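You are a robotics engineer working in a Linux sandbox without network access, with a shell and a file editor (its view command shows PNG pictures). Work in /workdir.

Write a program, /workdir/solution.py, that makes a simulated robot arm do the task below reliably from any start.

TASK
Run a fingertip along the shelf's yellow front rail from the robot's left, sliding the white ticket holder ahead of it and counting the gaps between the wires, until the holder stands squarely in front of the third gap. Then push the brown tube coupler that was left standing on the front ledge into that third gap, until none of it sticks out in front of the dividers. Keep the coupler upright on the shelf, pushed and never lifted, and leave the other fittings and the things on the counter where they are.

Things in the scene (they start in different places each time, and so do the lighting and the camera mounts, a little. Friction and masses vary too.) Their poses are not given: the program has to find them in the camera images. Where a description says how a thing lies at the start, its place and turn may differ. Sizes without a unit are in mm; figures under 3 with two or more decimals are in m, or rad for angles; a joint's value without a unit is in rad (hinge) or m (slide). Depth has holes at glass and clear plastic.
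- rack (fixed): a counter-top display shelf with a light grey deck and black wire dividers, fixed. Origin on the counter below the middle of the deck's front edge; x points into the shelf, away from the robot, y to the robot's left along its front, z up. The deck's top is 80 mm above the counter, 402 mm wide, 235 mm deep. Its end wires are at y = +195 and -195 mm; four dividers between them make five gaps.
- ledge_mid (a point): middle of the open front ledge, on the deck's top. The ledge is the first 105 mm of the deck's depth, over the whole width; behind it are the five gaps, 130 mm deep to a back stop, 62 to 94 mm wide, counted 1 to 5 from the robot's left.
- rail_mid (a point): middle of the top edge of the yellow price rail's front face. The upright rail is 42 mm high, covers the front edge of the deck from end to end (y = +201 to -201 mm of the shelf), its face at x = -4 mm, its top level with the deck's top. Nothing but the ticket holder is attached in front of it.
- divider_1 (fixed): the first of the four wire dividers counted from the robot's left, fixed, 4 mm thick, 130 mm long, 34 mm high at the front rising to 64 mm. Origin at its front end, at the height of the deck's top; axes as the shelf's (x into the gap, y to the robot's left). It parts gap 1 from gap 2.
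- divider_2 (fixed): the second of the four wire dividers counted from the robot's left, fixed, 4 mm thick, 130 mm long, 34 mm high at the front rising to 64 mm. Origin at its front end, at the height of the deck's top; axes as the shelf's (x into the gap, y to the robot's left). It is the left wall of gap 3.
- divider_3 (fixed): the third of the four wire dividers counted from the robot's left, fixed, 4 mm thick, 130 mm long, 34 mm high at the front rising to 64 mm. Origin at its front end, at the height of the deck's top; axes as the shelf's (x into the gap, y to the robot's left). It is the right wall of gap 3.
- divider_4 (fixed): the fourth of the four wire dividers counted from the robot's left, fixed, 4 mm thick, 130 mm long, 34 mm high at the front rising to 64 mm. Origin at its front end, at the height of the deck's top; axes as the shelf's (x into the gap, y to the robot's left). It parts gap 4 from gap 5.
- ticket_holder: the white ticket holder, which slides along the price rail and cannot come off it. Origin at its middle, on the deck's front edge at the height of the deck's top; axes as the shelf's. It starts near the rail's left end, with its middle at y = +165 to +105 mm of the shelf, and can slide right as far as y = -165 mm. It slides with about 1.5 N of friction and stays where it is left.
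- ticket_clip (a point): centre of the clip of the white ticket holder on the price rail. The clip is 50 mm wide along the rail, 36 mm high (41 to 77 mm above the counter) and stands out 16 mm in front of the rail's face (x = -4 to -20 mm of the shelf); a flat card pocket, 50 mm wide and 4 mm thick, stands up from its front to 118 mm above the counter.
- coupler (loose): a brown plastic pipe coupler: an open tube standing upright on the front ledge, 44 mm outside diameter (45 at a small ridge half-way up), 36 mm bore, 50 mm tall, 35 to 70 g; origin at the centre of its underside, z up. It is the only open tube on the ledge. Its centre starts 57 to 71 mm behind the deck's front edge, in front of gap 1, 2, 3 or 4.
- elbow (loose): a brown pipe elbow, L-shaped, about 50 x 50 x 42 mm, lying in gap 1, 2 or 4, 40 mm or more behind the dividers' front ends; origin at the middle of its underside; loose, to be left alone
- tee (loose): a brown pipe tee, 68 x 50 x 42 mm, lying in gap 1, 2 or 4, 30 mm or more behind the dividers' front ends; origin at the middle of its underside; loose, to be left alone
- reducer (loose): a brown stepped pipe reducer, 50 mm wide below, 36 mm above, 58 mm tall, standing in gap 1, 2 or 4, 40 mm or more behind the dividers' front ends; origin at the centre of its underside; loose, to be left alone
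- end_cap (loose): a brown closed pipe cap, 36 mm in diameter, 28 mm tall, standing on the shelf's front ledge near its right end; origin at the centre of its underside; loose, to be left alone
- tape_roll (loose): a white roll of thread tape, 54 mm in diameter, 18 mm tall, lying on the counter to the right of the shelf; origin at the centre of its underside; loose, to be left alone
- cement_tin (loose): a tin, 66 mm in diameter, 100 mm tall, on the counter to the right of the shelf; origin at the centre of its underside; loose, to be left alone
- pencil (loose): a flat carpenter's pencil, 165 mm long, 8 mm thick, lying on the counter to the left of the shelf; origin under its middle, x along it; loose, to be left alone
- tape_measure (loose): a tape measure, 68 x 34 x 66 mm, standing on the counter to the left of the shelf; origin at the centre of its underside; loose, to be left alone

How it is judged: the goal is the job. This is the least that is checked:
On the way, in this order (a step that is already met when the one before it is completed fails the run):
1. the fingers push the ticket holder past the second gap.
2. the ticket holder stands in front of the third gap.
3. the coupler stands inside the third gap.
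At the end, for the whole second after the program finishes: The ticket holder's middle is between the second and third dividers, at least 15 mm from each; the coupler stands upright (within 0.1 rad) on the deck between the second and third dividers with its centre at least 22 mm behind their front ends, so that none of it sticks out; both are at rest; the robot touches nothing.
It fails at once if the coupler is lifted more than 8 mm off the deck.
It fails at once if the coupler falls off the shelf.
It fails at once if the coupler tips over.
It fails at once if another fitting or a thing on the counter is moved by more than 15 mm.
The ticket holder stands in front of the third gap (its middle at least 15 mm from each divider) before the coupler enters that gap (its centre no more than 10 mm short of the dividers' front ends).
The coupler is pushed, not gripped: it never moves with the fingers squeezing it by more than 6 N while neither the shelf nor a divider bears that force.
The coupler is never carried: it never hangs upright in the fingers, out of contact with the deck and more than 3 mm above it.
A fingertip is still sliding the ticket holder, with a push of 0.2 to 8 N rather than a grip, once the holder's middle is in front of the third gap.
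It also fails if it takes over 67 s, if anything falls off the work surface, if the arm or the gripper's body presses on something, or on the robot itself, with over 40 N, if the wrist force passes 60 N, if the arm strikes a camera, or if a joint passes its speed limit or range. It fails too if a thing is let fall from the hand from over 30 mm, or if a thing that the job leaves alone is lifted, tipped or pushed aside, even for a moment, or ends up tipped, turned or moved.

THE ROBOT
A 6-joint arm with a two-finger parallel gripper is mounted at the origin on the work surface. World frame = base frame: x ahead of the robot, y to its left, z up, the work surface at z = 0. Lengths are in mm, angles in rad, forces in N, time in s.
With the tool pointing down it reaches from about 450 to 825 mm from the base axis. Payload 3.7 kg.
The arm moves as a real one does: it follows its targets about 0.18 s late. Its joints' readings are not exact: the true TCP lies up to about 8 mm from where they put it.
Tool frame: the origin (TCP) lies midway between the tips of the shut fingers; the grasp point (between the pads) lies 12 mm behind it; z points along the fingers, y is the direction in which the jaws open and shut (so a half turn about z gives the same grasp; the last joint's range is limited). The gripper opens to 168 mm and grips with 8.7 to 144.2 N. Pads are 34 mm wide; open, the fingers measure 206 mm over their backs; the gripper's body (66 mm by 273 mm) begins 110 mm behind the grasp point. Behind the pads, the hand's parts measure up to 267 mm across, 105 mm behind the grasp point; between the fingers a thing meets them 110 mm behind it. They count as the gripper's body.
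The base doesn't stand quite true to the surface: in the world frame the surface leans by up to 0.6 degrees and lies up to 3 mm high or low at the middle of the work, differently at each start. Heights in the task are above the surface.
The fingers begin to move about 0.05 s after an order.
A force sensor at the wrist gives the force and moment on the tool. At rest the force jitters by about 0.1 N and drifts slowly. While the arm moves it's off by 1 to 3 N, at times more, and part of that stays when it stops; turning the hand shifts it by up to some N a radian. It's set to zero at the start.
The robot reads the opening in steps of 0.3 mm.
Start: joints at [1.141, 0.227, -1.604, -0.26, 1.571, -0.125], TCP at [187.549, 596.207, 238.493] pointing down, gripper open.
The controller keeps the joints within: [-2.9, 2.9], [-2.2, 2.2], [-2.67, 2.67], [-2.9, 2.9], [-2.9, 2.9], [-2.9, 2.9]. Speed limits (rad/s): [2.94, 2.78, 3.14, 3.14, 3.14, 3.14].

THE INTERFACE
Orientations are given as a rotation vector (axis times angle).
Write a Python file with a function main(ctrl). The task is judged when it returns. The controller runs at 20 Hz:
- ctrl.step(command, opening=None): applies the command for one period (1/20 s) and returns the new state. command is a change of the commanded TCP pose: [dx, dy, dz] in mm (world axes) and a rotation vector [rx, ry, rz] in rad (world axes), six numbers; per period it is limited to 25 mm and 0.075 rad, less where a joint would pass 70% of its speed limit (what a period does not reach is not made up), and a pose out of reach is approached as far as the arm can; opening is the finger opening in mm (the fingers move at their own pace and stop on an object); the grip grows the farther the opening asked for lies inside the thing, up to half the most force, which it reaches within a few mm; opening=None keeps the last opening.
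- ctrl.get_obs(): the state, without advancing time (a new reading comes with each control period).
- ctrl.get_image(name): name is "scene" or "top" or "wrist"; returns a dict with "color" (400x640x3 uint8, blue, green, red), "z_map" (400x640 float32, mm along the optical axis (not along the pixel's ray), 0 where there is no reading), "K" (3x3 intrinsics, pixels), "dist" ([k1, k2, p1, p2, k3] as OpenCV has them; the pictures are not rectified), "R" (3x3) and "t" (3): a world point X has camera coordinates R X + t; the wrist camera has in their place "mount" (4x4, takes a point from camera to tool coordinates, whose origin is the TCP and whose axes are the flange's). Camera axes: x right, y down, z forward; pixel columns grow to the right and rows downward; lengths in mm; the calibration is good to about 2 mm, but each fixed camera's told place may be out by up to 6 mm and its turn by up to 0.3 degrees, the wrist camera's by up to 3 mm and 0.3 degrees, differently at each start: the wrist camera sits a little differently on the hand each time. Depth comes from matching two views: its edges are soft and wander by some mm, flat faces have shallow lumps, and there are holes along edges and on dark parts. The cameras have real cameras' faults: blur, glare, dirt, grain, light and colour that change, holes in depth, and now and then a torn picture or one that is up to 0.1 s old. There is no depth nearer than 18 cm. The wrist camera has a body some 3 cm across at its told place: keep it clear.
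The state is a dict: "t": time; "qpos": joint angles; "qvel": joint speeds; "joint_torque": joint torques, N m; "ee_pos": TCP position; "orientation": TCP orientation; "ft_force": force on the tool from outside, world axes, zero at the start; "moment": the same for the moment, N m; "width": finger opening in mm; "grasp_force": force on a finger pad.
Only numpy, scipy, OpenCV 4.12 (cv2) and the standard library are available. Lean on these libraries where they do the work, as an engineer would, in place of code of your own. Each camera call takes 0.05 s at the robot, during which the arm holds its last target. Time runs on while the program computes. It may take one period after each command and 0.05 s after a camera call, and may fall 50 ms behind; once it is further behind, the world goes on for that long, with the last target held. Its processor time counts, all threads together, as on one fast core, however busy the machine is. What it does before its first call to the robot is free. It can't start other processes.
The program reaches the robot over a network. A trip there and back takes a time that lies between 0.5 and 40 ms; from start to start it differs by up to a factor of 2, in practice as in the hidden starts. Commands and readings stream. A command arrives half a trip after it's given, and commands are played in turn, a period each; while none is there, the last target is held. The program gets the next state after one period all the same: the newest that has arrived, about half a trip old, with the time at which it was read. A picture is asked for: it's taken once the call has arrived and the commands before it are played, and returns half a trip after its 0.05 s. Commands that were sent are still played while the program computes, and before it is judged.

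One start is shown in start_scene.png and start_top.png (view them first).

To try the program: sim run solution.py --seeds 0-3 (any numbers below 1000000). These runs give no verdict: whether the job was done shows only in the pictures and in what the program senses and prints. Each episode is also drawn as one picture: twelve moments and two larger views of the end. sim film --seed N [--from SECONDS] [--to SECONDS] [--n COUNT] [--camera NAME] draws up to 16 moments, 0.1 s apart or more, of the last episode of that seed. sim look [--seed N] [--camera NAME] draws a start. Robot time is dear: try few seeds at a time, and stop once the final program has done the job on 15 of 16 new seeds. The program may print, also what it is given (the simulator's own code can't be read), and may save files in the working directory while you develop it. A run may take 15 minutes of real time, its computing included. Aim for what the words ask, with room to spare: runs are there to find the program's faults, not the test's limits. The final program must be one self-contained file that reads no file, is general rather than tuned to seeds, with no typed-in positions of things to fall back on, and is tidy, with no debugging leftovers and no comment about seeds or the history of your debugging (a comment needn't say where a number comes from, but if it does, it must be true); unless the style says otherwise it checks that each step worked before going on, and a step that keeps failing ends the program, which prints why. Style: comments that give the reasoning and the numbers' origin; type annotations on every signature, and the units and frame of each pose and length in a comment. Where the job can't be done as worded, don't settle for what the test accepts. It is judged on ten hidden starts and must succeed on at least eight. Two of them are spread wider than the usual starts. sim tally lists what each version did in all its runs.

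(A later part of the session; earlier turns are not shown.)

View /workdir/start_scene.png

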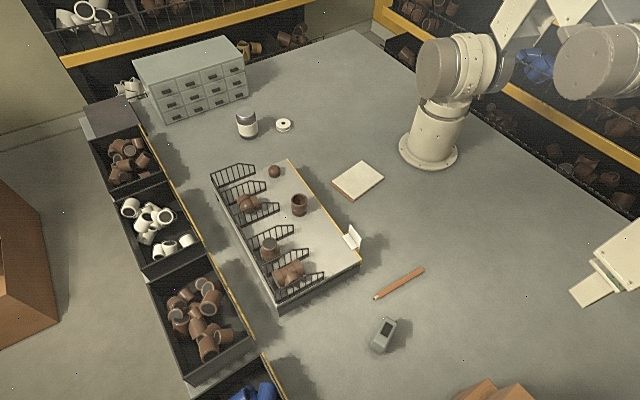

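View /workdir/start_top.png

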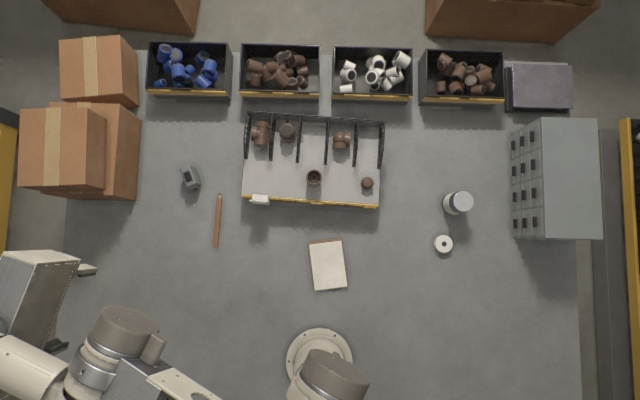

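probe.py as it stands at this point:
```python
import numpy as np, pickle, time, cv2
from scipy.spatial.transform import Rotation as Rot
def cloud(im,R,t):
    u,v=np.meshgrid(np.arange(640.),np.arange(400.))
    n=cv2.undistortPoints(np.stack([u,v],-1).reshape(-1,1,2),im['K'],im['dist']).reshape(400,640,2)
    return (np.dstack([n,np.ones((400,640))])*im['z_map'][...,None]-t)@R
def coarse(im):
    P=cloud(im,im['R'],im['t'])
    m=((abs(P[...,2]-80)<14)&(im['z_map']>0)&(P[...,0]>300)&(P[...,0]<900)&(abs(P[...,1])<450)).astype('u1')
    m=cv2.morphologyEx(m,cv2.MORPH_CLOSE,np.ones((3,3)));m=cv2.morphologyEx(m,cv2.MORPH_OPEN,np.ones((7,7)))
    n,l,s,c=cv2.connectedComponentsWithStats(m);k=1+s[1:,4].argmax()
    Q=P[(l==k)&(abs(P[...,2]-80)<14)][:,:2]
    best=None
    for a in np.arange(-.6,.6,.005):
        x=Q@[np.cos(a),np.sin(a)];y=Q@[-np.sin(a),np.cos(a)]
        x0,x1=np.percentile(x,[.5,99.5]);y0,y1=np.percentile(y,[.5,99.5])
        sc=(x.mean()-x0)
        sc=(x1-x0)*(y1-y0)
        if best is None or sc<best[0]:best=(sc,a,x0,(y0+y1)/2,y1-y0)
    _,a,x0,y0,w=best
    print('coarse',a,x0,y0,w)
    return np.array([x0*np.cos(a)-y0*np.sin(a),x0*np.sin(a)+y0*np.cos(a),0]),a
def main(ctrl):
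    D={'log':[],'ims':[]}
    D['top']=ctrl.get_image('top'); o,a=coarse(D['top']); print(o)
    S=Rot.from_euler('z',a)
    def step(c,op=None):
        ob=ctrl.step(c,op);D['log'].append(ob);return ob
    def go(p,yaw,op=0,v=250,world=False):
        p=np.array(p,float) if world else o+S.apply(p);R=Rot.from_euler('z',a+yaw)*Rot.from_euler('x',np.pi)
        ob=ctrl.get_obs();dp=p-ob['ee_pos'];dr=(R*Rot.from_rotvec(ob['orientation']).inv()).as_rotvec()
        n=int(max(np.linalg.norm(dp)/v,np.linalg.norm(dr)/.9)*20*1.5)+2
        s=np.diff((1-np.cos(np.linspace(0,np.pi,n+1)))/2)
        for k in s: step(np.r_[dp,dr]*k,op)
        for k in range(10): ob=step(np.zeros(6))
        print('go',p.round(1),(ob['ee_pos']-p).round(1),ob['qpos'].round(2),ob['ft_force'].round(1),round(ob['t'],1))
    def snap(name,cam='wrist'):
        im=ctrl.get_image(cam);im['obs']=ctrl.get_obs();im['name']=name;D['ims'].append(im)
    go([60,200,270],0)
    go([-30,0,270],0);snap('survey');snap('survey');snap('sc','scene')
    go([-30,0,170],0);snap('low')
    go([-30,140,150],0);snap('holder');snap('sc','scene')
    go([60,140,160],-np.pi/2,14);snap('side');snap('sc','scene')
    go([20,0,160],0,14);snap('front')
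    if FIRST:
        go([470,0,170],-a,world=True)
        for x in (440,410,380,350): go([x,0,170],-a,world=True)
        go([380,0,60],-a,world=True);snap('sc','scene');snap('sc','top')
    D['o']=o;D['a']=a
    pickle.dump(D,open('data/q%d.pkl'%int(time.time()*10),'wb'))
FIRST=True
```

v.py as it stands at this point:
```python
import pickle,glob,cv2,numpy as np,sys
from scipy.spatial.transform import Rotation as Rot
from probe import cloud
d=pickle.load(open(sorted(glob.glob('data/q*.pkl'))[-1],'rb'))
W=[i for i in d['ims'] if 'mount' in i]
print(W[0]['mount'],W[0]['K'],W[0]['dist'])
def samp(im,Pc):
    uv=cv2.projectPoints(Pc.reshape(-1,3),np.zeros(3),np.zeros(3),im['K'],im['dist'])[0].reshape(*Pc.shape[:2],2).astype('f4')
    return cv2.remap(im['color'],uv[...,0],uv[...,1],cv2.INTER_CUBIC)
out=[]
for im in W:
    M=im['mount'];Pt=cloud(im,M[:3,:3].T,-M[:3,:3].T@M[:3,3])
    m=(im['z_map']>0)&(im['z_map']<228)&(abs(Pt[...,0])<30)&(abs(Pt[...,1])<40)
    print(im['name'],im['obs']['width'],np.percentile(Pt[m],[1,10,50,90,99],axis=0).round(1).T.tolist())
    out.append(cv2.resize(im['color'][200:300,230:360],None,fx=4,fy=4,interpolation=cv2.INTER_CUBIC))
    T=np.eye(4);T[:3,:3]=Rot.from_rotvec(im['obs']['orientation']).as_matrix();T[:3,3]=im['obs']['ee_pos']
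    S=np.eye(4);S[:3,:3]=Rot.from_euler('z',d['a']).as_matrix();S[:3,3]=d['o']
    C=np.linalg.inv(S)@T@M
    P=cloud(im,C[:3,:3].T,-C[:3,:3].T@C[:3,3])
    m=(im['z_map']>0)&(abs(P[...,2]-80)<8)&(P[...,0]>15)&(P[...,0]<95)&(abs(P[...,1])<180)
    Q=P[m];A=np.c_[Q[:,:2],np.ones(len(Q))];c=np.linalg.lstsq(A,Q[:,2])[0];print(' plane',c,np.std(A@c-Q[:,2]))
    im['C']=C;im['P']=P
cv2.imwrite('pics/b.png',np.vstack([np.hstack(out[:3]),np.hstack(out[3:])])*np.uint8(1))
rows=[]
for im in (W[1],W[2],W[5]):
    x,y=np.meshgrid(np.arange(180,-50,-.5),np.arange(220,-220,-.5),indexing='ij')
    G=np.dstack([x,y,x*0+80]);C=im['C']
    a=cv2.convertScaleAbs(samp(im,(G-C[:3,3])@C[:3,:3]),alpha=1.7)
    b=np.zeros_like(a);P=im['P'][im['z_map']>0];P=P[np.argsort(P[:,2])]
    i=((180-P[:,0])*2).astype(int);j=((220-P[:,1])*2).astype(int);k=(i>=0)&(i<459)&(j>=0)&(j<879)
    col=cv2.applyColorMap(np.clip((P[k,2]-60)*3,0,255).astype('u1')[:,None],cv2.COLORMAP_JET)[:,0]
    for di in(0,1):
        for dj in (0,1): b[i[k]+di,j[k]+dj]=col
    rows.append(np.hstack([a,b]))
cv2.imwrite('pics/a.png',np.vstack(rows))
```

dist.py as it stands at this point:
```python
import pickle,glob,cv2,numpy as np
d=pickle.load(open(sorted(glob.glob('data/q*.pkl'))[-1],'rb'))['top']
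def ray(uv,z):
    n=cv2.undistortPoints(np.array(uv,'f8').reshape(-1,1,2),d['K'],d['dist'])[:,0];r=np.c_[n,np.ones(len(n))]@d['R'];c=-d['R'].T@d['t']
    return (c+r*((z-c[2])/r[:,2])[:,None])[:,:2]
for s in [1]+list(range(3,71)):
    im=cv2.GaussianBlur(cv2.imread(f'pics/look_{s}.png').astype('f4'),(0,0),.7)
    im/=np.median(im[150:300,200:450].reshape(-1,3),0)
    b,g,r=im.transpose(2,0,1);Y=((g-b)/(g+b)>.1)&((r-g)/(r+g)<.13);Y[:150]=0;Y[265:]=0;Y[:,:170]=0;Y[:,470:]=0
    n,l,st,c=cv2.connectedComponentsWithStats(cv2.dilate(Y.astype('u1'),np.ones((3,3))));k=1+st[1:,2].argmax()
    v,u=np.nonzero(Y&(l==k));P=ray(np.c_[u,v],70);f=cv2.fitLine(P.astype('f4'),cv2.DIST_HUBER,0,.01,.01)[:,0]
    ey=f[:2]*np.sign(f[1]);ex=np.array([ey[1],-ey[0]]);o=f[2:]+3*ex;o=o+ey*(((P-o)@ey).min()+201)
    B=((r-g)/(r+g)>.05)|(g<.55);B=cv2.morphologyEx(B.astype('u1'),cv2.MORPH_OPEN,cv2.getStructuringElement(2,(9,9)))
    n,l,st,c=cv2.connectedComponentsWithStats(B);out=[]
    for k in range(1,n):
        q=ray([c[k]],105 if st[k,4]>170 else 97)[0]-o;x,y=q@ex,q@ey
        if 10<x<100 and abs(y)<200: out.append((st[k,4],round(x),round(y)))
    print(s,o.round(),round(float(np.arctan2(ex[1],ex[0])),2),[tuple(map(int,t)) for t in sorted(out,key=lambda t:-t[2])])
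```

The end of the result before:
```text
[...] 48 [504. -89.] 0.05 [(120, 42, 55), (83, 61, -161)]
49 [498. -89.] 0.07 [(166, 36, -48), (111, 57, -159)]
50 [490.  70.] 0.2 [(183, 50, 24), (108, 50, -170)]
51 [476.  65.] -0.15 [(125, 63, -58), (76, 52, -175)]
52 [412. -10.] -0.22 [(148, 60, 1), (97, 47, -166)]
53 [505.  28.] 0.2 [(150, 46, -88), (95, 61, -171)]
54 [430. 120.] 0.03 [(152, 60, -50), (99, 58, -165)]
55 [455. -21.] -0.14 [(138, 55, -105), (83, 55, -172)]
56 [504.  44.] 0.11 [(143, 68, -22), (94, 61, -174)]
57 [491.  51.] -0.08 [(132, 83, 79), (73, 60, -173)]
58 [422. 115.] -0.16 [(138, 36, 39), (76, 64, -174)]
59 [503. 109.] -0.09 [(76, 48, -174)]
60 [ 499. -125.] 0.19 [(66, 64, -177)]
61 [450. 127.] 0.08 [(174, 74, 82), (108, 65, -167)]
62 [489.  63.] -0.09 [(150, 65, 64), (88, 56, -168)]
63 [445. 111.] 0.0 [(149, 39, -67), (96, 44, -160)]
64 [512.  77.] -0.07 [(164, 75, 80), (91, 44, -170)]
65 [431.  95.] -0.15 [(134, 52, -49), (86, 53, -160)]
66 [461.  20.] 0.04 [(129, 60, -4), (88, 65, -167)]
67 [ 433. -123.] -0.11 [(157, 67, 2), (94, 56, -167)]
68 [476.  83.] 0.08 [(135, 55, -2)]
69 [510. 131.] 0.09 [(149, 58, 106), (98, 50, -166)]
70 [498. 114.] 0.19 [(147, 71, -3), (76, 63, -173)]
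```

```bash
cd /workdir; python3 - <<'E'
s=open('probe.py').read()
i=s.index("    go([60,200,270]");j=s.index("    D['o']")
s=s[:i]+"""    go([-25,0,240],0,v=400);snap('survey');snap('survey');snap('survey')
    go([-25,0,185],0);snap('low');snap('low');snap('low')
"""+s[j:].replace('data/q','data/r')
open('probe2.py','w').write(s)
E
for s in 9 21 13 57 25; do sim run probe2.py --seeds $s | grep -v drawn; mv data/r1*.pkl data/s$s.pkl; done
cat > v.py <<'E'
import pickle,glob,cv2,numpy as np,sys
rows=[]
for s in (9,21,13,57,25):
    im=pickle.load(open(f'data/s{s}.pkl','rb'))['ims'][0]
    h=cv2.applyColorMap(np.clip((im['z_map']-200)*255/300,0,255).astype('u1'),cv2.COLORMAP_JET);h[im['z_map']==0]=0
    rows.append(np.hstack([im['color'],h])[:300])
cv2.imwrite('pics/a.png',np.vstack(rows))
E
python3 v.py
```

View /workdir/pics/a.png

```text
seed 9: ran (5.65 s, 0.11 s of it while the program computed)
  peaks (forces smoothed over 0.04 s; joint_speed as a share of its limit): {'wrist_N': 2.6, 'joint_speed': 0.32}
  printed:
    coarse 0.14000000000000068 477.92442440108874 -45.15984871590706 394.2538957598234
    [479.55015597  21.97305816   0.        ]
    go [454.8  18.5 240. ] [-0.   0.8  0.4] [-0.13 -0.3  -2.11 -0.24  1.57 -0.27] [-0.2 -0.1 -0.2] 3.1
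    go [454.8  18.5 185. ] [ 0.5 -0.3  0.6] [-0.13 -0.23 -2.24 -0.43  1.57 -0.27] [-0.3  0.2 -0.6] 4.2
1 run
seed 21: ran (5.53 s, 0.06 s of it while the program computed)
  peaks (forces smoothed over 0.04 s; joint_speed as a share of its limit): {'wrist_N': 2.6, 'joint_speed': 0.3}
  printed:
    coarse -0.13999999999999957 468.59759903359566 115.32944572268428 399.14284410700145
    [480.10626842  48.8114935    0.        ]
    go [455.4  52.3 240. ] [-0.   0.9  0.7] [-0.05 -0.29 -2.1  -0.24  1.57  0.08] [ 0.1  0.1 -0. ] 3.0
    go [455.4  52.3 185. ] [ 0.5 -0.3  0.7] [-0.06 -0.22 -2.23 -0.44  1.57  0.08] [ 0.3 -0.2  0.2] 4.1
1 run
seed 13: ran (5.43 s, 0.06 s of it while the program computed)
  peaks (forces smoothed over 0.04 s; joint_speed as a share of its limit): {'wrist_N': 2.54, 'joint_speed': 0.24}
  printed:
    coarse -0.07499999999999951 398.58165810780196 184.9427053126232 394.6291039483395
    [411.31887534 154.55719076   0.        ]
    go [386.4 156.4 240. ] [-0.3  0.7 -0.1] [ 0.2  -0.43 -2.19 -0.18  1.57  0.27] [0.7 0.7 0.3] 2.9
    go [386.4 156.4 185. ] [ 0.5 -0.2  0.6] [ 0.2  -0.37 -2.33 -0.39  1.57  0.27] [ 0.7  0.6 -0. ] 4.0
1 run
seed 57: ran (5.51 s, 0.08 s of it while the program computed)
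  peaks (forces smoothed over 0.04 s; joint_speed as a share of its limit): {'wrist_N': 2.6, 'joint_speed': 0.31}
  printed:
    coarse -0.04999999999999949 487.90534164793775 74.46938869308374 393.946449162414
    [491.0175052   49.99121769   0.        ]
    go [466.   51.2 240. ] [0.1 1.2 1.1] [-0.06 -0.25 -2.07 -0.25  1.57 -0.01] [ 0.5  0.2 -0.1] 2.9
    go [466.   51.2 185. ] [ 0.5 -0.3  0.7] [-0.06 -0.19 -2.2  -0.44  1.57 -0.01] [ 0.3 -0.4 -0.1] 4.0
1 run
seed 25: ran (6.23 s, 0.12 s of it while the program computed)
  peaks (forces smoothed over 0.04 s; joint_speed as a share of its limit): {'wrist_N': 2.59, 'joint_speed': 0.36}
  printed:
    coarse -0.009999999999999454 482.7002962550409 -140.62614950588912 394.3143069485805
    [ 481.26992338 -145.44604077    0.        ]
    go [ 456.3 -145.2  240. ] [0.1 0.6 0.9] [-0.47 -0.22 -2.05 -0.26  1.57 -0.46] [-0.5  0.3  0.2] 3.7
    go [ 456.3 -145.2  185. ] [ 0.4 -0.3  0.6] [-0.47 -0.15 -2.17 -0.45  1.57 -0.46] [-0.4  0.6  0.3] 4.8
1 run
```

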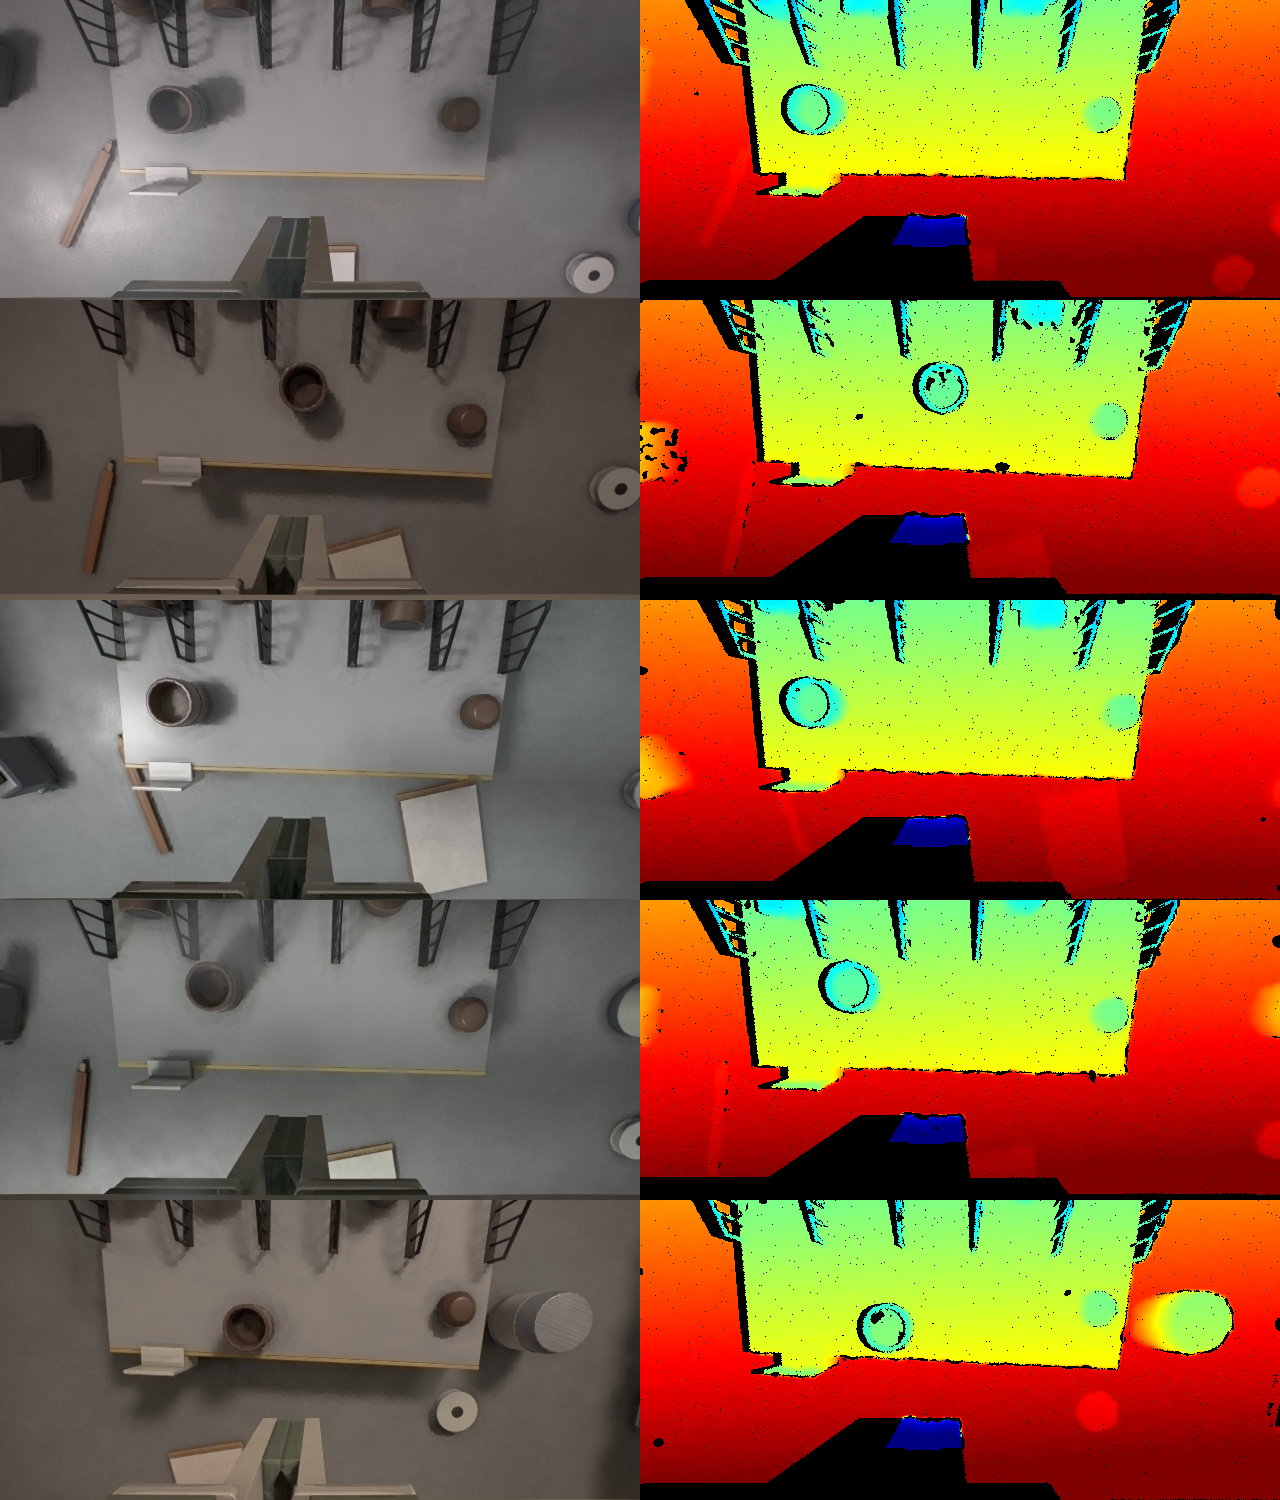

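```bash
cd /workdir; cat > solution.py <<'E'
"""Slide the ticket holder to the third gap, then push the coupler into that gap.

The top camera finds the shelf roughly. Everything that is touched is measured
with the wrist camera, whose errors relative to the fingers are much smaller
than those of the fixed cameras and the joint readings. The coupler is moved by
straight pushes, planned for clearance and planned anew after a look at each result.

Lengths are in mm, angles in rad, forces in N, times in s. Frames:
  world  the robot's base frame, as its joint readings tell it
  tool   origin at the TCP, z along the fingers, y along the jaws' travel
  shelf  the task's shelf frame raised to the deck's top: origin at the middle of
         the front edge, x into the shelf, y to the robot's left, z up
A pose is a 4x4 matrix; a "yaw" is the angle of tool x about shelf z, fingers down.
"""
from dataclasses import dataclass
from typing import Any, Callable, TypeVar

import cv2
import numpy as np
from scipy.ndimage import gaussian_filter1d
from scipy.optimize import least_squares
from scipy.signal import find_peaks
from scipy.spatial.transform import Rotation

Array = np.ndarray
Result = TypeVar("Result")

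# Sizes from the task's description (mm; positions in the shelf frame).
DECK_HEIGHT = 80.0
DECK_HALF_WIDTH = 201.0
DECK_DEPTH = 235.0
WIRE_FRONT_X = 105.0
FITTING_FRONT_X = WIRE_FRONT_X + 30.0   # no fitting in a gap lies further forward
RAIL_FACE_X = -4.0
CARD_X = -18.0                          # middle of the holder's 4 mm thick card pocket
HOLDER_HALF_WIDTH = 25.0
COUPLER_RADIUS = 22.5                   # at its ridge
RIM_RADIUS = 20.0                       # midway between the bore's 18 and the outside's 22
COUPLER_HEIGHT = 50.0
CAP_RADIUS = 18.0
FINGER_HALF_WIDTH = 17.0                # along tool x: the pads are 34 wide
FINGER_THICKNESS = 19.0                 # along tool y: (206 - 168) / 2
# The finger's side as the wrist camera measures it (mm, tool x), averaged over starts.
FINGER_SIDE_SEEN_X = 16.0

# Heights of the fingertips (mm, shelf z).
SURVEY_Z = 160.0    # the whole ledge is in view in spite of the top camera's error
LOOK_Z = 105.0      # the lowest view that still spans both end wires
TRAVEL_Z = 80.0     # 16 above the dividers' highest point
PUSH_Z = 13.0       # well below the coupler's middle so that it slides and does not tip
SLIDE_Z = -22.0     # half-way down the holder's clip (-39 to -3)

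RAIL_CLEARANCE = 4.0    # mm; leaves the finger 12 of the clip's 16 to push on
RUN_UP = 5.0            # mm left between finger and coupler while the hand comes down
GOAL_X = WIRE_FRONT_X + 38.0    # mm, shelf; the coupler's radius and 15 to spare

PERIOD = 0.05           # s
TRAVEL_SPEED = 350.0    # mm/s; the controller allows 500
TURN_SPEED = 1.3        # rad/s; the controller allows 1.5
LOWER_SPEED = 110.0     # mm/s
PUSH_SPEED = 50.0       # mm/s
# The holder needs 1.5 N, the coupler less, and the sensor is up to 3 N off in motion.
BLOCKED_FORCE = 7.5     # N
TIME_LIMIT = 67.0       # s


class Failure(Exception):
    """A step did not work; the message says why."""


class Blocked(Failure):
    """The fingers met more force than any of the job's pushes takes."""


def pose(rotation: Array, position: Array) -> Array:
    """4x4 pose from a 3x3 rotation and a position (mm, in the parent frame)."""
    matrix = np.eye(4)
    matrix[:3, :3], matrix[:3, 3] = rotation, position
    return matrix


def planar_pose(x: float, y: float, z: float, turn: float) -> Array:
    """Pose at x, y, z (mm, parent frame), turned about the parent's z (rad)."""
    return pose(Rotation.from_euler("z", turn).as_matrix(), np.array([x, y, z]))


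def transform(matrix: Array, points: Array) -> Array:
    """Take points (..., 3; mm) from a pose's own frame to its parent frame."""
    return points @ matrix[:3, :3].T + matrix[:3, 3]


def inside(points: Array, x: tuple[float, float], y: tuple[float, float],
           z: tuple[float, float]) -> Array:
    """The points (n, 3) within a box given by its ranges (mm, the points' frame)."""
    low, high = np.array([x, y, z]).T
    return points[np.all((points > low) & (points < high), axis=1)]


# ---------------------------------------------------------------- perception

@dataclass
class View:
    """One look through a camera."""
    color: Array        # BGR picture
    cloud: Array        # (n, 3) depth points; mm, camera frame
    matrix: Array       # intrinsics, pixels
    distortion: Array
    camera: Array       # pose of the camera in the world; mm

    def points(self, frame: Array) -> Array:
        """The depth points (mm) in a frame whose pose in the world is given."""
        return transform(np.linalg.inv(frame) @ self.camera, self.cloud)

    def colors(self, frame: Array, points: Array) -> Array:
        """The colours seen at a grid of points (rows, columns, 3; mm, in frame)."""
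        local = transform(np.linalg.inv(self.camera) @ frame, points).reshape(-1, 3)
        pixels = cv2.projectPoints(local, np.zeros(3), np.zeros(3), self.matrix, self.distortion)[0]
        pixels = pixels.reshape(*points.shape[:2], 2).astype(np.float32)
        return cv2.remap(self.color, pixels, None, cv2.INTER_LINEAR).astype(float)


def make_view(images: list[dict[str, Any]], camera: Array) -> View:
    """Merge three pictures from a still camera (pose in the world, mm).

    Their median drops a torn picture and thins out grain and passing holes.
    """
    def median(key: str) -> Array:
        a, b, c = (image[key] for image in images)
        return np.maximum(np.minimum(a, b), np.minimum(np.maximum(a, b), c))

    depth, matrix, distortion = median("z_map"), images[0]["K"], images[0]["dist"]
    rows, columns = np.nonzero(depth)
    pixels = np.stack([columns, rows], axis=1).astype(np.float32)
    rays = cv2.undistortPoints(pixels[:, None], matrix, distortion)[:, 0]
    cloud = np.c_[rays, np.ones(len(rays))] * depth[rows, columns, None]
    return View(median("color"), cloud, matrix, distortion, camera)


def find_shelf_roughly(view: View) -> Array:
    """Pose of the shelf in the world (mm), to about 15 mm, from the top camera.

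    The deck is the one rectangle of its size at its height with bare counter in
    front and at both ends; that pattern is matched against a height map.
    """
    cell, half = 5.0, 1000.0    # mm; the map is a square about the base, beyond the arm's reach
    size, border = int(2 * half / cell), 6      # the counter's band is 6 cells wide
    points = inside(view.points(np.eye(4)), (200, half), (-half, half), (-20, DECK_HEIGHT + 15))
    level = (points[:, 2] > DECK_HEIGHT - 15).astype(float) - (points[:, 2] < 25)
    points, level = points[level != 0], level[level != 0]
    depth, width = round(DECK_DEPTH / cell), round(2 * DECK_HALF_WIDTH / cell)
    template = np.full((border + depth, width + 2 * border), -1.0, np.float32)
    template[border:, border:-border] = 0.5     # the gaps are partly filled
    template[border:border + round(WIRE_FRONT_X / cell), border:-border] = 1.0

    best_score, best = -np.inf, np.eye(4)
    for turn in np.arange(-0.7, 0.7, 0.025):
        turned = planar_pose(0, 0, 0, turn)
        cells = np.clip((points[:, :2] @ turned[:2, :2] + half) / cell, 0, size - 1).astype(int)
        grid = np.zeros((size, size), np.float32)
        grid[cells[:, 0], cells[:, 1]] = level
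        _, score, _, (column, row) = cv2.minMaxLoc(cv2.matchTemplate(grid, template, cv2.TM_CCORR))
        if score > best_score:
            x, y = (row + border) * cell - half, (column + border + width / 2) * cell - half
            best_score, best = score, turned @ planar_pose(x, y, DECK_HEIGHT, 0)
    if best_score < 0.45 * np.abs(template).sum():
        raise Failure("the top camera shows nothing shaped like the shelf")
    return best


def find_mount_error(view: View, tool: Array) -> Array:
    """How far the shut fingers appear from their true place (mm, tool frame).

    tool is the TCP's pose in the world. The camera sees the fingers' +x side, which
    gives x and y. Along z it is too oblique, and the heights have room for that error.
    """
    side = inside(view.points(tool), (8, 24), (-28, 28), (-45, -10))
    if len(side) < 200:
        raise Failure("the wrist camera does not see the fingers")
    y = np.percentile(side[:, 1], [3, 97]).mean()
    backs = side[np.abs(side[:, 1] - y) > FINGER_THICKNESS / 2]     # the pads are recessed
    return np.array([np.median(backs[:, 0]) - FINGER_SIDE_SEEN_X, y, 0.0])


def level_with_deck(view: View, shelf: Array) -> Array:
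    """Refine the shelf's pose in the world (mm) so that z = 0 is the ledge's plane."""
    ledge = inside(view.points(shelf), (15, 95), (-180, 180), (-25, 25))[::5]
    if len(ledge) < 500:
        raise Failure("the wrist camera does not see the ledge")
    terms = np.c_[ledge[:, :2], np.ones(len(ledge))]
    plane = np.array([0.0, 0.0, np.median(ledge[:, 2])])
    for tolerance in (6.0, 3.0, 2.0):   # mm; narrowing drops the things on the ledge
        flat = np.abs(terms @ plane - ledge[:, 2]) < tolerance
        plane = np.linalg.lstsq(terms[flat], ledge[flat, 2], rcond=None)[0]
    tilt = Rotation.from_rotvec([plane[1], -plane[0], 0.0]).as_matrix()
    return shelf @ pose(tilt, np.array([0.0, 0.0, plane[2]]))


def align_with_rail(view: View, shelf: Array) -> Array:
    """Refine the levelled shelf pose (world, mm) in x and turn from the rail's yellow top.

    Colour edges are sharper than depth edges, and from above the ledge only the
    rail's 4 mm top is seen, which lies in the deck's plane.
    """
    xs, ys = np.arange(-35.0, 35.0, 0.5), np.arange(-190.0, 190.0, 3.0)
    grid = np.stack([*np.meshgrid(xs, ys), np.zeros((len(ys), len(xs)))], axis=-1)
    blue, green, red = view.colors(shelf, grid).transpose(2, 0, 1)
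    yellow = (np.minimum(green, red) - blue) / (green + blue + 10.0)
    # A band as wide as the rail against its surroundings: the light's colour cancels.
    band = gaussian_filter1d(yellow, 3, axis=1) - gaussian_filter1d(yellow, 12, axis=1)
    found = xs[band.argmax(axis=1)]
    # The holder and brown things give stray picks: keep the line most picks agree on.
    span = len(ys) // 3
    slopes = (found[span:] - found[:-span]) / (ys[span:] - ys[:-span])
    misses = found - (found[:-span, None] + slopes[:, None] * (ys - ys[:-span, None]))
    agree = np.abs(misses) < 1.5
    on_rail = agree[agree.sum(axis=1).argmax()]
    if on_rail.mean() < 0.4:
        raise Failure("the yellow rail was not found")
    slope, offset = np.polyfit(ys[on_rail], found[on_rail], 1)
    return shelf @ planar_pose(offset - RAIL_FACE_X / 2, 0, 0, -np.arctan(slope))


def find_wires(points: Array) -> Array:
    """y of the six wires, from the robot's left (mm; points and result in the shelf frame)."""
    # The wires' front parts, ahead of the fittings and above most of the depth's smear.
    ys = inside(points, (WIRE_FRONT_X + 6, FITTING_FRONT_X - 3), (-230, 230), (22, 66))[:, 1]
    counts, edges = np.histogram(ys, np.arange(-230.0, 231.0))
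    density = gaussian_filter1d(counts.astype(float), 2.0)
    peaks = find_peaks(density, distance=45)[0]     # wires are at least 62 apart
    peaks = edges[peaks[np.argsort(density[peaks])[-6:]]] + 0.5
    wires = np.sort([np.median(ys[np.abs(ys - peak) < 5]) for peak in peaks])[::-1]
    gaps = -np.diff(wires)
    # The task's 62 to 94 a gap and 390 in all, with room for measuring error.
    if len(gaps) != 5 or gaps.min() < 54 or gaps.max() > 102 or abs(gaps.sum() - 390) > 12:
        raise Failure(f"the wires do not make five gaps: {gaps.round()}")
    return wires


def find_holder(points: Array) -> float:
    """y of the holder's middle (mm; points and result in the shelf frame)."""
    # Its card is all that rises above the deck in front of the rail.
    ys = inside(points, (CARD_X - 6, CARD_X + 6), (-215, 215), (8, 45))[:, 1]
    if len(ys) < 40:
        raise Failure("the ticket holder was not found")
    left, right = np.percentile(ys[np.abs(ys - np.median(ys)) < 40], [97, 3])
    if abs(left - right - 2 * HOLDER_HALF_WIDTH) > 12:
        raise Failure(f"the ticket holder appears {left - right:.0f} mm wide")
    return float(left + right) / 2


def find_coupler(points: Array, near: Array | None = None) -> Array:
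    """x, y of the upright coupler's centre (mm; all in the shelf frame).

    It is sought on the ledge, or about near. Only a standing tube shows a ring at
    the coupler's full height, so finding it also shows that it is upright.
    """
    xs, ys = ((0.0, WIRE_FRONT_X + 10), (-205.0, 205.0)) if near is None else (
        (near[0] - 55, near[0] + 55), (near[1] - 55, near[1] + 55))
    rim = inside(points, xs, ys, (COUPLER_HEIGHT - 8, COUPLER_HEIGHT + 6))[:, :2]
    if len(rim) < 40:
        raise Failure("no upright coupler was found")
    # Each point votes for the centres one rim radius away; wires' votes do not pile up.
    angles = np.linspace(0, 2 * np.pi, 90, endpoint=False)
    votes = (rim[:, None] + RIM_RADIUS * np.c_[np.cos(angles), np.sin(angles)]).reshape(-1, 2)
    tally, x_edges, y_edges = np.histogram2d(*votes.T, [np.arange(*xs), np.arange(*ys)])
    _, _, _, (column, row) = cv2.minMaxLoc(cv2.GaussianBlur(tally, (0, 0), 1.5))
    centre = np.array([x_edges[row], y_edges[column]]) + 0.5
    rim = rim[np.abs(np.linalg.norm(rim - centre, axis=1) - RIM_RADIUS) < 4]
    sectors = np.unique(np.floor(np.arctan2(*(rim - centre).T) * 6 / np.pi))
    if len(sectors) < 8:    # of twelve
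        raise Failure("no upright coupler was found")
    # The radius is left free, as soft depth edges shrink or swell the ring.
    return least_squares(lambda c: np.linalg.norm(rim - c[:2], axis=1) - c[2],
                         [*centre, RIM_RADIUS], loss="soft_l1").x[:2]


def find_cap(points: Array, coupler: Array) -> Array:
    """x, y of the end cap's centre (mm; all in the shelf frame), from its 28 mm high top."""
    top = inside(points, (0, WIRE_FRONT_X - 5), (-215, -90), (23, 33))[:, :2]
    top = top[np.linalg.norm(top - coupler, axis=1) > COUPLER_RADIUS + 8]
    if len(top) < 40:
        raise Failure("the end cap was not found")
    top = top[np.linalg.norm(top - np.median(top, axis=0), axis=1) < CAP_RADIUS + 5]
    return np.percentile(top, [3, 97], axis=0).mean(axis=0)


@dataclass
class Layout:
    """What a survey found; mm, in the shelf frame except for shelf itself."""
    shelf: Array    # pose in the world
    wires: Array    # y of the six wires, from the left
    holder: float   # y of its middle
    coupler: Array  # x, y
    cap: Array      # x, y

    @property
    def gap_y(self) -> float:
        """Middle of the third gap (mm, shelf y): between the third and fourth wires."""
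        return float(self.wires[2:4].mean())


def survey(view: View, shelf: Array) -> Layout:
    """Measure the shelf and its things, given its rough pose in the world (mm)."""
    shelf = align_with_rail(view, level_with_deck(view, shelf))
    wires = find_wires(view.points(shelf))
    middle = (wires[0] + wires[-1]) / 2
    shelf = shelf @ planar_pose(0, middle, 0, 0)
    points = view.points(shelf)
    coupler = find_coupler(points)
    return Layout(shelf, wires - middle, find_holder(points), coupler, find_cap(points, coupler))


# ------------------------------------------------------------- push planning

@dataclass(frozen=True)
class Pusher:
    """A way of holding the fingers behind the coupler.

    Lengths are in mm along the push, from the coupler's centre while it is touched.
    """
    opening: float
    yaw: float          # rad, from the push's direction to tool x
    tcp: float
    half_width: float   # across the push
    spans: tuple[tuple[float, float], ...]  # (rear, front) of each part that is down
    drift: float        # mm that the coupler may stray sideways per mm pushed


# The edges of the slightly parted pads seat the tube as a V would and keep it on line.
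CRADLE = Pusher(12.0, 0.0, -37.0, 6.0 + FINGER_THICKNESS, ((-55.0, -20.0),), 0.0)
# The shut fingers' flat back is narrower, but lets the tube roll along it.
SHUT = Pusher(0.0, np.pi / 2, -41.5, FINGER_HALF_WIDTH, ((-60.5, -22.5),), 0.06)
# One pad needs the least room behind; the other finger goes well ahead, touching nothing.
ONE_PAD = Pusher(64.0, np.pi / 2, 9.5, FINGER_HALF_WIDTH, ((-41.5, -22.5), (41.5, 60.5)), 0.08)
PUSHERS = (CRADLE, SHUT, ONE_PAD)


@dataclass
class Push:
    """A straight push of the coupler's centre (x, y; mm, shelf frame)."""
    start: Array
    end: Array
    pusher: Pusher


def list_obstacles(layout: Layout) -> Array:
    """What fingers and coupler must miss, as discs (x, y, radius; mm, shelf frame)."""
    discs = [(*layout.cap, CAP_RADIUS + 3.0)]   # padded, as it must not even be brushed
    discs += [(x, y, 2.0) for y in layout.wires for x in np.arange(WIRE_FRONT_X + 2, 215, 8)]
    discs += [(CARD_X, layout.holder + y, 2.0) for y in np.linspace(-23, 23, 7)]
    for gap in (0, 1, 3):   # the gaps that hold a fitting
        across = np.linspace(layout.wires[gap] - 12, layout.wires[gap + 1] + 12, 8)
        discs += [(FITTING_FRONT_X + 8.0, y, 10.0) for y in across]
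    return np.array(discs)


def rate_pushes(starts: Array, ends: Array, obstacles: Array) -> Array:
    """Cost of each push with each pusher (pushes, pushers); starts, ends: mm, shelf x, y.

    The unit is one easy push. Clearance under 6 mm, about twice the measuring
    error, costs the more the less there is, and a collision rules a push out.
    """
    lengths = np.linalg.norm(ends - starts, axis=1, keepdims=True)
    ahead = (ends - starts) / np.maximum(lengths, 1e-6)
    dx, dy = obstacles[:, 0] - starts[:, :1], obstacles[:, 1] - starts[:, 1:]
    along = dx * ahead[:, :1] + dy * ahead[:, 1:]
    across = np.abs(dy * ahead[:, :1] - dx * ahead[:, 1:])

    def clearance(rear: float, front: float, half_width: float) -> Array:
        """Room (mm) about a rectangle that is swept along each push."""
        outside = np.maximum(np.maximum(rear - along, along - front - lengths), 0)
        return (np.hypot(outside, np.maximum(across - half_width, 0)) - obstacles[:, 2]).min(axis=1)

    def tightness(room: Array) -> Array:
        """Cost of a clearance (mm): one more push is worth it below 3 mm."""
        return (np.maximum(6.0 - room, 0) / 3.0) ** 2

    tube_room = clearance(0, 0, 0) - COUPLER_RADIUS
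    # A tube that grazes a wire is only nudged aside, so 2 mm of overlap is allowed.
    base = np.where(tube_room > -2, 1 + lengths[:, 0] / 400 + tightness(tube_room + 1), np.inf)
    costs = []
    for pusher in PUSHERS:
        room = np.min([clearance(rear - RUN_UP, front, pusher.half_width)
                       for rear, front in pusher.spans], axis=0)
        stray = pusher.drift * lengths[:, 0] / 8.0      # 8 mm astray takes a push to mend
        costs.append(np.where(room > 0, base + tightness(room) + stray, np.inf))
    return np.stack(costs, axis=1)


def plan_pushes(layout: Layout) -> list[Push]:
    """The cheapest chain of up to three pushes that ends deep in the third gap.

    The chain may pass a point close by, to get out of a tight spot, and a point on
    the gap's centre line, from which the last push goes straight in.
    """
    angles = np.radians(np.arange(0, 360, 10))
    ring = np.c_[np.cos(angles), np.sin(angles)]
    nearby = np.vstack([layout.coupler + radius * ring for radius in (15, 30, 45)])
    # The tube's whole foot stays on the deck.
    nearby = nearby[(nearby[:, 0] > 30) & (nearby[:, 0] < 85) & (np.abs(nearby[:, 1]) < 170)]
    staging = np.array([(x, layout.gap_y) for x in np.arange(52.0, 80.0, 4.0)])
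    goal = np.array([[GOAL_X, layout.gap_y]])
    obstacles = list_obstacles(layout)

    # Work backwards: every point of a stage gets its best chain through the later ones.
    points, costs, chains = goal, np.zeros(1), [[]]
    for stage in (staging, nearby, layout.coupler[None]):
        rated = rate_pushes(np.repeat(stage, len(points), axis=0),
                            np.tile(points, (len(stage), 1)), obstacles)
        totals = rated.reshape(len(stage), len(points), -1) + costs[:, None]
        for start, total in zip(stage, totals):
            via, pusher = np.unravel_index(total.argmin(), total.shape)
            chains.append([Push(start, points[via], PUSHERS[pusher]), *chains[via]])
        points, costs = np.vstack([points, stage]), np.r_[costs, totals.min(axis=(1, 2))]
    if not np.isfinite(costs[-1]):
        raise Failure(f"there is no room to push the coupler from {layout.coupler.round()}")
    return chains[-1]


# -------------------------------------------------------------------- motion

class Robot:
    """Straight, force-guarded moves and looks, given in the shelf frame."""

    def __init__(self, ctrl: Any) -> None:
        self.ctrl = ctrl
        self.state: dict[str, Any] = ctrl.get_obs()
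        self.target = self.tool_pose()      # the commanded TCP pose; mm, world
        self.shelf = np.eye(4)              # the shelf's pose; mm, world
        self.mount_error = np.zeros(3)      # mm, tool frame

    def tool_pose(self) -> Array:
        """The TCP's pose as last read (mm, world)."""
        return pose(Rotation.from_rotvec(self.state["orientation"]).as_matrix(), self.state["ee_pos"])

    def settle(self) -> None:
        """Wait until the arm, 0.18 s late, is at rest, and check that it is on target."""
        for count in range(20):
            self.state = self.ctrl.step(np.zeros(6))
            if count >= 4 and np.abs(self.state["qvel"]).max() < 0.01:
                break
        miss = np.linalg.norm(self.state["ee_pos"] - self.target[:3, 3])
        if miss > 4.0:      # mm; it normally stops within about 1
            self.target = self.tool_pose()
            raise Failure(f"the arm stopped {miss:.0f} mm from its target")

    def move(self, xy: Array, z: float, yaw: float, speed: float,
             opening: float | None = None, guarded: bool = False) -> None:
        """Command a straight move to xy, z (mm, shelf) and yaw (rad) at speed (mm/s).

        opening is in mm. A guarded move starts from rest; if the force changes
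        too much it takes back its last commands and raises Blocked.
        """
        goal = self.shelf @ planar_pose(*xy, z, yaw) @ np.diag([1.0, -1.0, -1.0, 1.0])
        shift = goal[:3, 3] - self.target[:3, 3]
        turn = Rotation.from_matrix(goal[:3, :3] @ self.target[:3, :3].T).as_rotvec()
        cruise = max(np.linalg.norm(shift) / speed, np.linalg.norm(turn) / TURN_SPEED)
        # Constant speed smoothed over 0.25 s, which keeps inertia out of the force reading.
        shares = np.convolve(np.ones(int(cruise / PERIOD) + 1), np.ones(5))
        commands = np.outer(shares / shares.sum(), np.r_[shift, turn])
        rest_force = self.state["ft_force"]
        for index, command in enumerate(commands):
            self.send(command, opening)
            force = np.linalg.norm(self.state["ft_force"] - rest_force)
            if guarded and force > BLOCKED_FORCE:
                for undone in commands[index::-1][:8]:      # 0.4 s, twice the arm's lag
                    self.send(-undone, opening)
                raise Blocked(f"the fingers were blocked with {force:.0f} N")

    def send(self, command: Array, opening: float | None) -> None:
        """Give one period's change of pose (mm and rad, world) and opening (mm)."""
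        self.state = self.ctrl.step(command, opening)
        rotation = Rotation.from_rotvec(command[3:]).as_matrix() @ self.target[:3, :3]
        self.target = pose(rotation, self.target[:3, 3] + command[:3])

    def await_opening(self, opening: float) -> None:
        """Wait for the fingers to reach the opening (mm) they were given."""
        for _ in range(60):
            if abs(self.state["width"] - opening) < 1.5:
                return
            self.state = self.ctrl.step(np.zeros(6), opening)
        raise Failure(f"the fingers did not reach {opening:.0f} mm")

    def wrist_view(self) -> View:
        """Look through the wrist camera; the arm must be at rest."""
        images = [self.ctrl.get_image("wrist") for _ in range(3)]
        self.state = self.ctrl.get_obs()
        mount = pose(np.eye(3), -self.mount_error) @ images[0]["mount"]
        return make_view(images, self.tool_pose() @ mount)

    def look(self, xy: Array, z: float, measure: Callable[[View], Result]) -> Result:
        """Measure from xy, z (mm, shelf), with the fingers shut and yaw 0.

        If that fails, try from a little aside, which moves glare, dirt and holes.
        """
        for offset in ((0, 0), (-8, 15), (8, -15)):
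            self.move(xy + offset, z, 0.0, TRAVEL_SPEED, opening=0.0)
            self.settle()
            self.await_opening(0.0)
            try:
                return measure(self.wrist_view())
            except Failure as failure:
                reason = failure
                print(f"looking again: {reason}")
        raise reason

    def stroke(self, start: Array, end: Array, z: float, yaw: float, opening: float) -> None:
        """Come down at start, push to end, back off and rise (mm, shelf; yaw in rad)."""
        self.move(start, TRAVEL_Z, yaw, TRAVEL_SPEED, opening)
        self.settle()
        self.await_opening(opening)
        try:
            self.move(start, z, yaw, LOWER_SPEED, guarded=True)
            self.settle()
            self.move(end, z, yaw, PUSH_SPEED, guarded=True)
            self.settle()
            # Out of contact first, or the rising pads would lift what they pushed.
            back = RUN_UP * (start - end) / np.linalg.norm(start - end)
            self.move(end + back, z, yaw, PUSH_SPEED)
        except Blocked as blocked:
            print(blocked)      # the look that follows shows what is left to do
        self.settle()
        here = transform(np.linalg.inv(self.shelf), self.target[:3, 3])
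        self.move(here[:2], TRAVEL_Z, yaw, 2 * LOWER_SPEED)


# ------------------------------------------------------------------- the job

# TCP for surveys (mm, shelf x, y). The camera sits 82 further in and 16 to the right:
# over the ledge's middle, with the card's top in view ahead of the fingers.
SURVEY_XY = np.array([-28.0, 16.0])


def survey_from(robot: Robot, z: float) -> Layout:
    """Survey from fingertip height z (mm, shelf) and adopt the refined shelf frame."""
    def measure(view: View) -> Layout:
        """Correct the camera's place by the fingers in this same view, then survey."""
        tool = robot.tool_pose()
        error = find_mount_error(view, tool)
        robot.mount_error += error
        view.camera[:3, 3] -= tool[:3, :3] @ error
        return survey(view, robot.shelf)

    layout = robot.look(SURVEY_XY, z, measure)
    robot.shelf = layout.shelf
    return layout


def check_time(robot: Robot, step: str) -> None:
    """Refuse to begin a stroke that cannot be finished; a short one takes about 6 s."""
    if robot.state["t"] > TIME_LIMIT - 9.0:
        raise Failure(f"no time is left to {step}")


def slide_holder(robot: Robot, layout: Layout) -> Layout:
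    """Slide the holder to the third gap's middle; return the survey that confirms it."""
    x = RAIL_FACE_X - RAIL_CLEARANCE - FINGER_HALF_WIDTH
    reach = HOLDER_HALF_WIDTH + FINGER_THICKNESS    # from the holder's middle to the TCP
    for _ in range(3):
        check_time(robot, "slide the holder")
        side = np.sign(layout.holder - layout.gap_y)    # the left, unless it has overshot
        start = np.array([x, layout.holder + side * (reach + 10.0)])    # 10 mm clear of it
        end = np.array([x, layout.gap_y + side * reach])
        robot.stroke(start, end, SLIDE_Z, 0.0, 0.0)
        layout = survey_from(robot, LOOK_Z)
        error = layout.holder - layout.gap_y
        print(f"the holder is {error:+.1f} mm from the third gap's middle")
        if abs(error) < 6.0:    # mm; the narrowest gap allows 14
            return layout
    raise Failure("the holder does not stand in front of the third gap")


def push_coupler(robot: Robot, layout: Layout) -> None:
    """Push and look in turn until the coupler is seen upright, well inside the third gap."""
    for _ in range(6):
        check_time(robot, "push the coupler")
        push = plan_pushes(layout)[0]
        pusher = push.pusher
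        ahead = (push.end - push.start) / np.linalg.norm(push.end - push.start)
        # The hand is the same after a half turn: take the yaw nearer to 0.
        yaw = (np.arctan2(ahead[1], ahead[0]) + pusher.yaw + np.pi / 2) % np.pi - np.pi / 2
        robot.stroke(push.start + (pusher.tcp - RUN_UP) * ahead, push.end + pusher.tcp * ahead,
                     PUSH_Z, yaw, pusher.opening)

        # The camera goes right over the place where the coupler should be.
        layout.coupler = robot.look(push.end + (-82.0, 16.0), LOOK_Z,
                                    lambda view: find_coupler(view.points(robot.shelf), push.end))
        depth, aside = layout.coupler - (WIRE_FRONT_X, layout.gap_y)
        print(f"the coupler is {depth:+.1f} mm into the third gap, {aside:+.1f} mm from its middle")
        if depth > COUPLER_RADIUS + 6.0 and layout.wires[3] < layout.coupler[1] < layout.wires[2]:
            return
    raise Failure("the coupler does not stand inside the third gap")


def main(ctrl: Any) -> None:
    """Do the job, or print why it was given up."""
    robot = Robot(ctrl)
    try:
        images = [ctrl.get_image("top") for _ in range(3)]
        camera = np.linalg.inv(pose(images[0]["R"], images[0]["t"]))
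        robot.shelf = find_shelf_roughly(make_view(images, camera))
        layout = survey_from(robot, SURVEY_Z)
        print(f"gaps from the left: {-np.diff(layout.wires).round()} mm")
        push_coupler(robot, slide_holder(robot, layout))
        print("done: the holder is at the third gap and the coupler stands inside it")
    except Failure as failure:
        print(f"stopped: {failure}")
E
cat > off.py <<'E'
import pickle,glob,time,numpy as np,cv2
from solution import *
np.set_printoptions(precision=1,suppress=True,linewidth=200)
for f in sorted(glob.glob('data/s*.pkl'))+glob.glob('data/q*.pkl'):
    d=pickle.load(open(f,'rb'));t=d['top'];t0=time.process_time()
    S=find_shelf_roughly(make_view([t]*3,np.linalg.inv(pose(t['R'],t['t']))))
    print(f,S[:3,3],round(np.arctan2(S[1,0],S[0,0]),3),'t',round(time.process_time()-t0,2))
    for nm in('survey','low'):
        ims=([i for i in d['ims'] if i['name']==nm]*3)[:3];o=ims[0]['obs'];t0=time.process_time()
        T=pose(Rotation.from_rotvec(o['orientation']).as_matrix(),o['ee_pos']);v=make_view(ims,T@ims[0]['mount'])
        e=find_mount_error(v,T);v.camera[:3,3]-=T[:3,:3]@e
        side=inside(v.points(T),(8,24),(-28,28),(-45,10))
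        try: L=survey(v,S)
        except Failure as x: print(x);continue
        S=L.shelf;t1=time.process_time()
        P=v.points(S);w=inside(P,(90,130),(-200,200),(15,40));w=w[np.linalg.norm(w[:,:2]-L.coupler,axis=1)>28]
        print('  ',e,np.percentile(side[:,2],99).round(1),S[:3,3],round(np.arctan2(S[1,0],S[0,0]),4),(S[:2,2]*1000),L.wires,round(L.holder,1),L.coupler,L.cap,'wf',np.percentile(w[:,0],3).round(1),'t',round(t1-t0,2))
    L.holder=L.gap_y;t0=time.process_time()
    print('   ',[(p.end,PUSHERS.index(p.pusher)) for p in plan_pushes(L)],round(time.process_time()-t0,2))
E
python3 off.py
```

```text
data/s13.pkl [407.8 154.9  80. ] -0.075 t 0.67
   [-0.   0.9  0. ] 2.3 [404.  151.5  77.4] -0.1035 [17.1 -3.8] [ 194.8  124.3   46.2  -40.1 -123.  -194.8] 149.9 [ 65.4 126.3] [  66.6 -170.6] wf 106.4 t 0.36
   [-0.   0.9  0. ] 5.5 [404.4 152.5  77.4] -0.1123 [16.9 -3.6] [ 194.4  123.6   45.7  -40.4 -122.8 -194.4] 147.9 [ 64.1 125.8] [  67.2 -170.8] wf 105.3 t 0.45
    [(array([76. ,  2.7]), 0), (array([143. ,   2.7]), 0)] 0.05
data/s21.pkl [477.7  49.2  80. ] -0.15 t 0.82
   [ 0.6 -0.2  0. ] 4.5 [474.5  47.6  76.5] -0.1846 [19.8  1. ] [ 194.7  124.5   41.1  -44.1 -122.5 -194.7] 137.5 [79.   5.3] [  57.  -160.3] wf 108.3 t 0.3
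   [ 0.7 -0.1  0. ] 3.9 [475.2  47.4  76.7] -0.1865 [21.2  0.9] [ 194.4  124.4   41.5  -44.3 -121.8 -194.4] 137.2 [78.4  5.3] [  56.9 -160.1] wf 107.2 t 0.4
    [(array([143. ,  -1.4]), 0)] 0.03
data/s25.pkl [ 483.6 -139.3   80. ] -0.05 t 0.74
   [-1.3 -2.6  0. ] 4.0 [ 487.9 -136.7   75.3] -0.0582 [ 12.9 -11. ] [ 195.1  111.7   33.7  -35.6 -113.1 -195.1] 141.8 [32.5 43.1] [  60.4 -163.4] wf 108.4 t 0.27
   [-1.2 -2.6  0. ] 3.7 [ 488.  -137.5   75.5] -0.0564 [ 13.8 -10.8] [ 194.4  111.4   33.7  -35.4 -112.5 -194.4] 141.5 [32.2 43.2] [  59.9 -162.9] wf 108.0 t 0.34
    [(array([76. , -0.8]), 0), (array([143. ,  -0.8]), 0)] 0.03
data/s57.pkl [493.1  50.4  80. ] -0.05 t 0.75
   [ 2.1 -0.7  0. ] 0.9 [486.4  53.5  77.7] -0.0758 [ 10. -11.] [ 194.   111.2   36.2  -32.  -121.  -194. ] 143.9 [77.  82.4] [  58.7 -168. ] wf 105.4 t 0.27
   [ 1.9 -0.7  0. ] -0.7 [486.7  53.   77.4] -0.0757 [  8.2 -11.2] [ 193.7  110.7   35.9  -31.8 -120.6 -193.7] 142.7 [76.7 82.2] [  58.5 -167.7] wf 105.1 t 0.34
    [(array([76.,  2.]), 1), (array([143.,   2.]), 0)] 0.04
data/s9.pkl [477.1  21.5  80. ] 0.15 t 0.71
   [0.  0.5 0. ] 4.9 [469.5  24.3  74.7] 0.1197 [14.5 -2.9] [ 194.9  123.5   37.7  -33.8 -113.5 -194.9] 147.2 [ 63.7 119.5] [  64.3 -160.7] wf 105.5 t 0.27
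   [0.  0.7 0. ] 5.4 [469.5  24.6  74.7] 0.1201 [14.5 -3.2] [ 194.3  122.7   37.3  -34.2 -113.6 -194.3] 147.1 [ 63.8 118.8] [  65.  -161.6] wf 105.8 t 0.35
    [(array([76. ,  1.6]), 0), (array([143. ,   1.6]), 0)] 0.03
data/q17992169935.pkl [496.6  -2.8  80. ] 0.075 t 0.72
   [-0.6 -0.2  0. ] 3.7 [496.   -2.5  74.2] 0.0685 [12.5 -4.8] [ 194.   124.5   39.6  -42.  -123.  -194. ] 143.4 [ 35.6 -73.6] [  53.8 -158.1] wf 108.5 t 0.25
   [-0.3 -0.4  0. ] 3.6 [496.6  -2.9  73.8] 0.0668 [13.6 -4.4] [ 193.6  123.4   39.1  -42.4 -122.5 -193.6] 139.6 [ 35.4 -74.2] [  53.8 -157.7] wf 106.3 t 0.34
    [(array([76. , -1.7]), 0), (array([143. ,  -1.7]), 0)] 0.03
```

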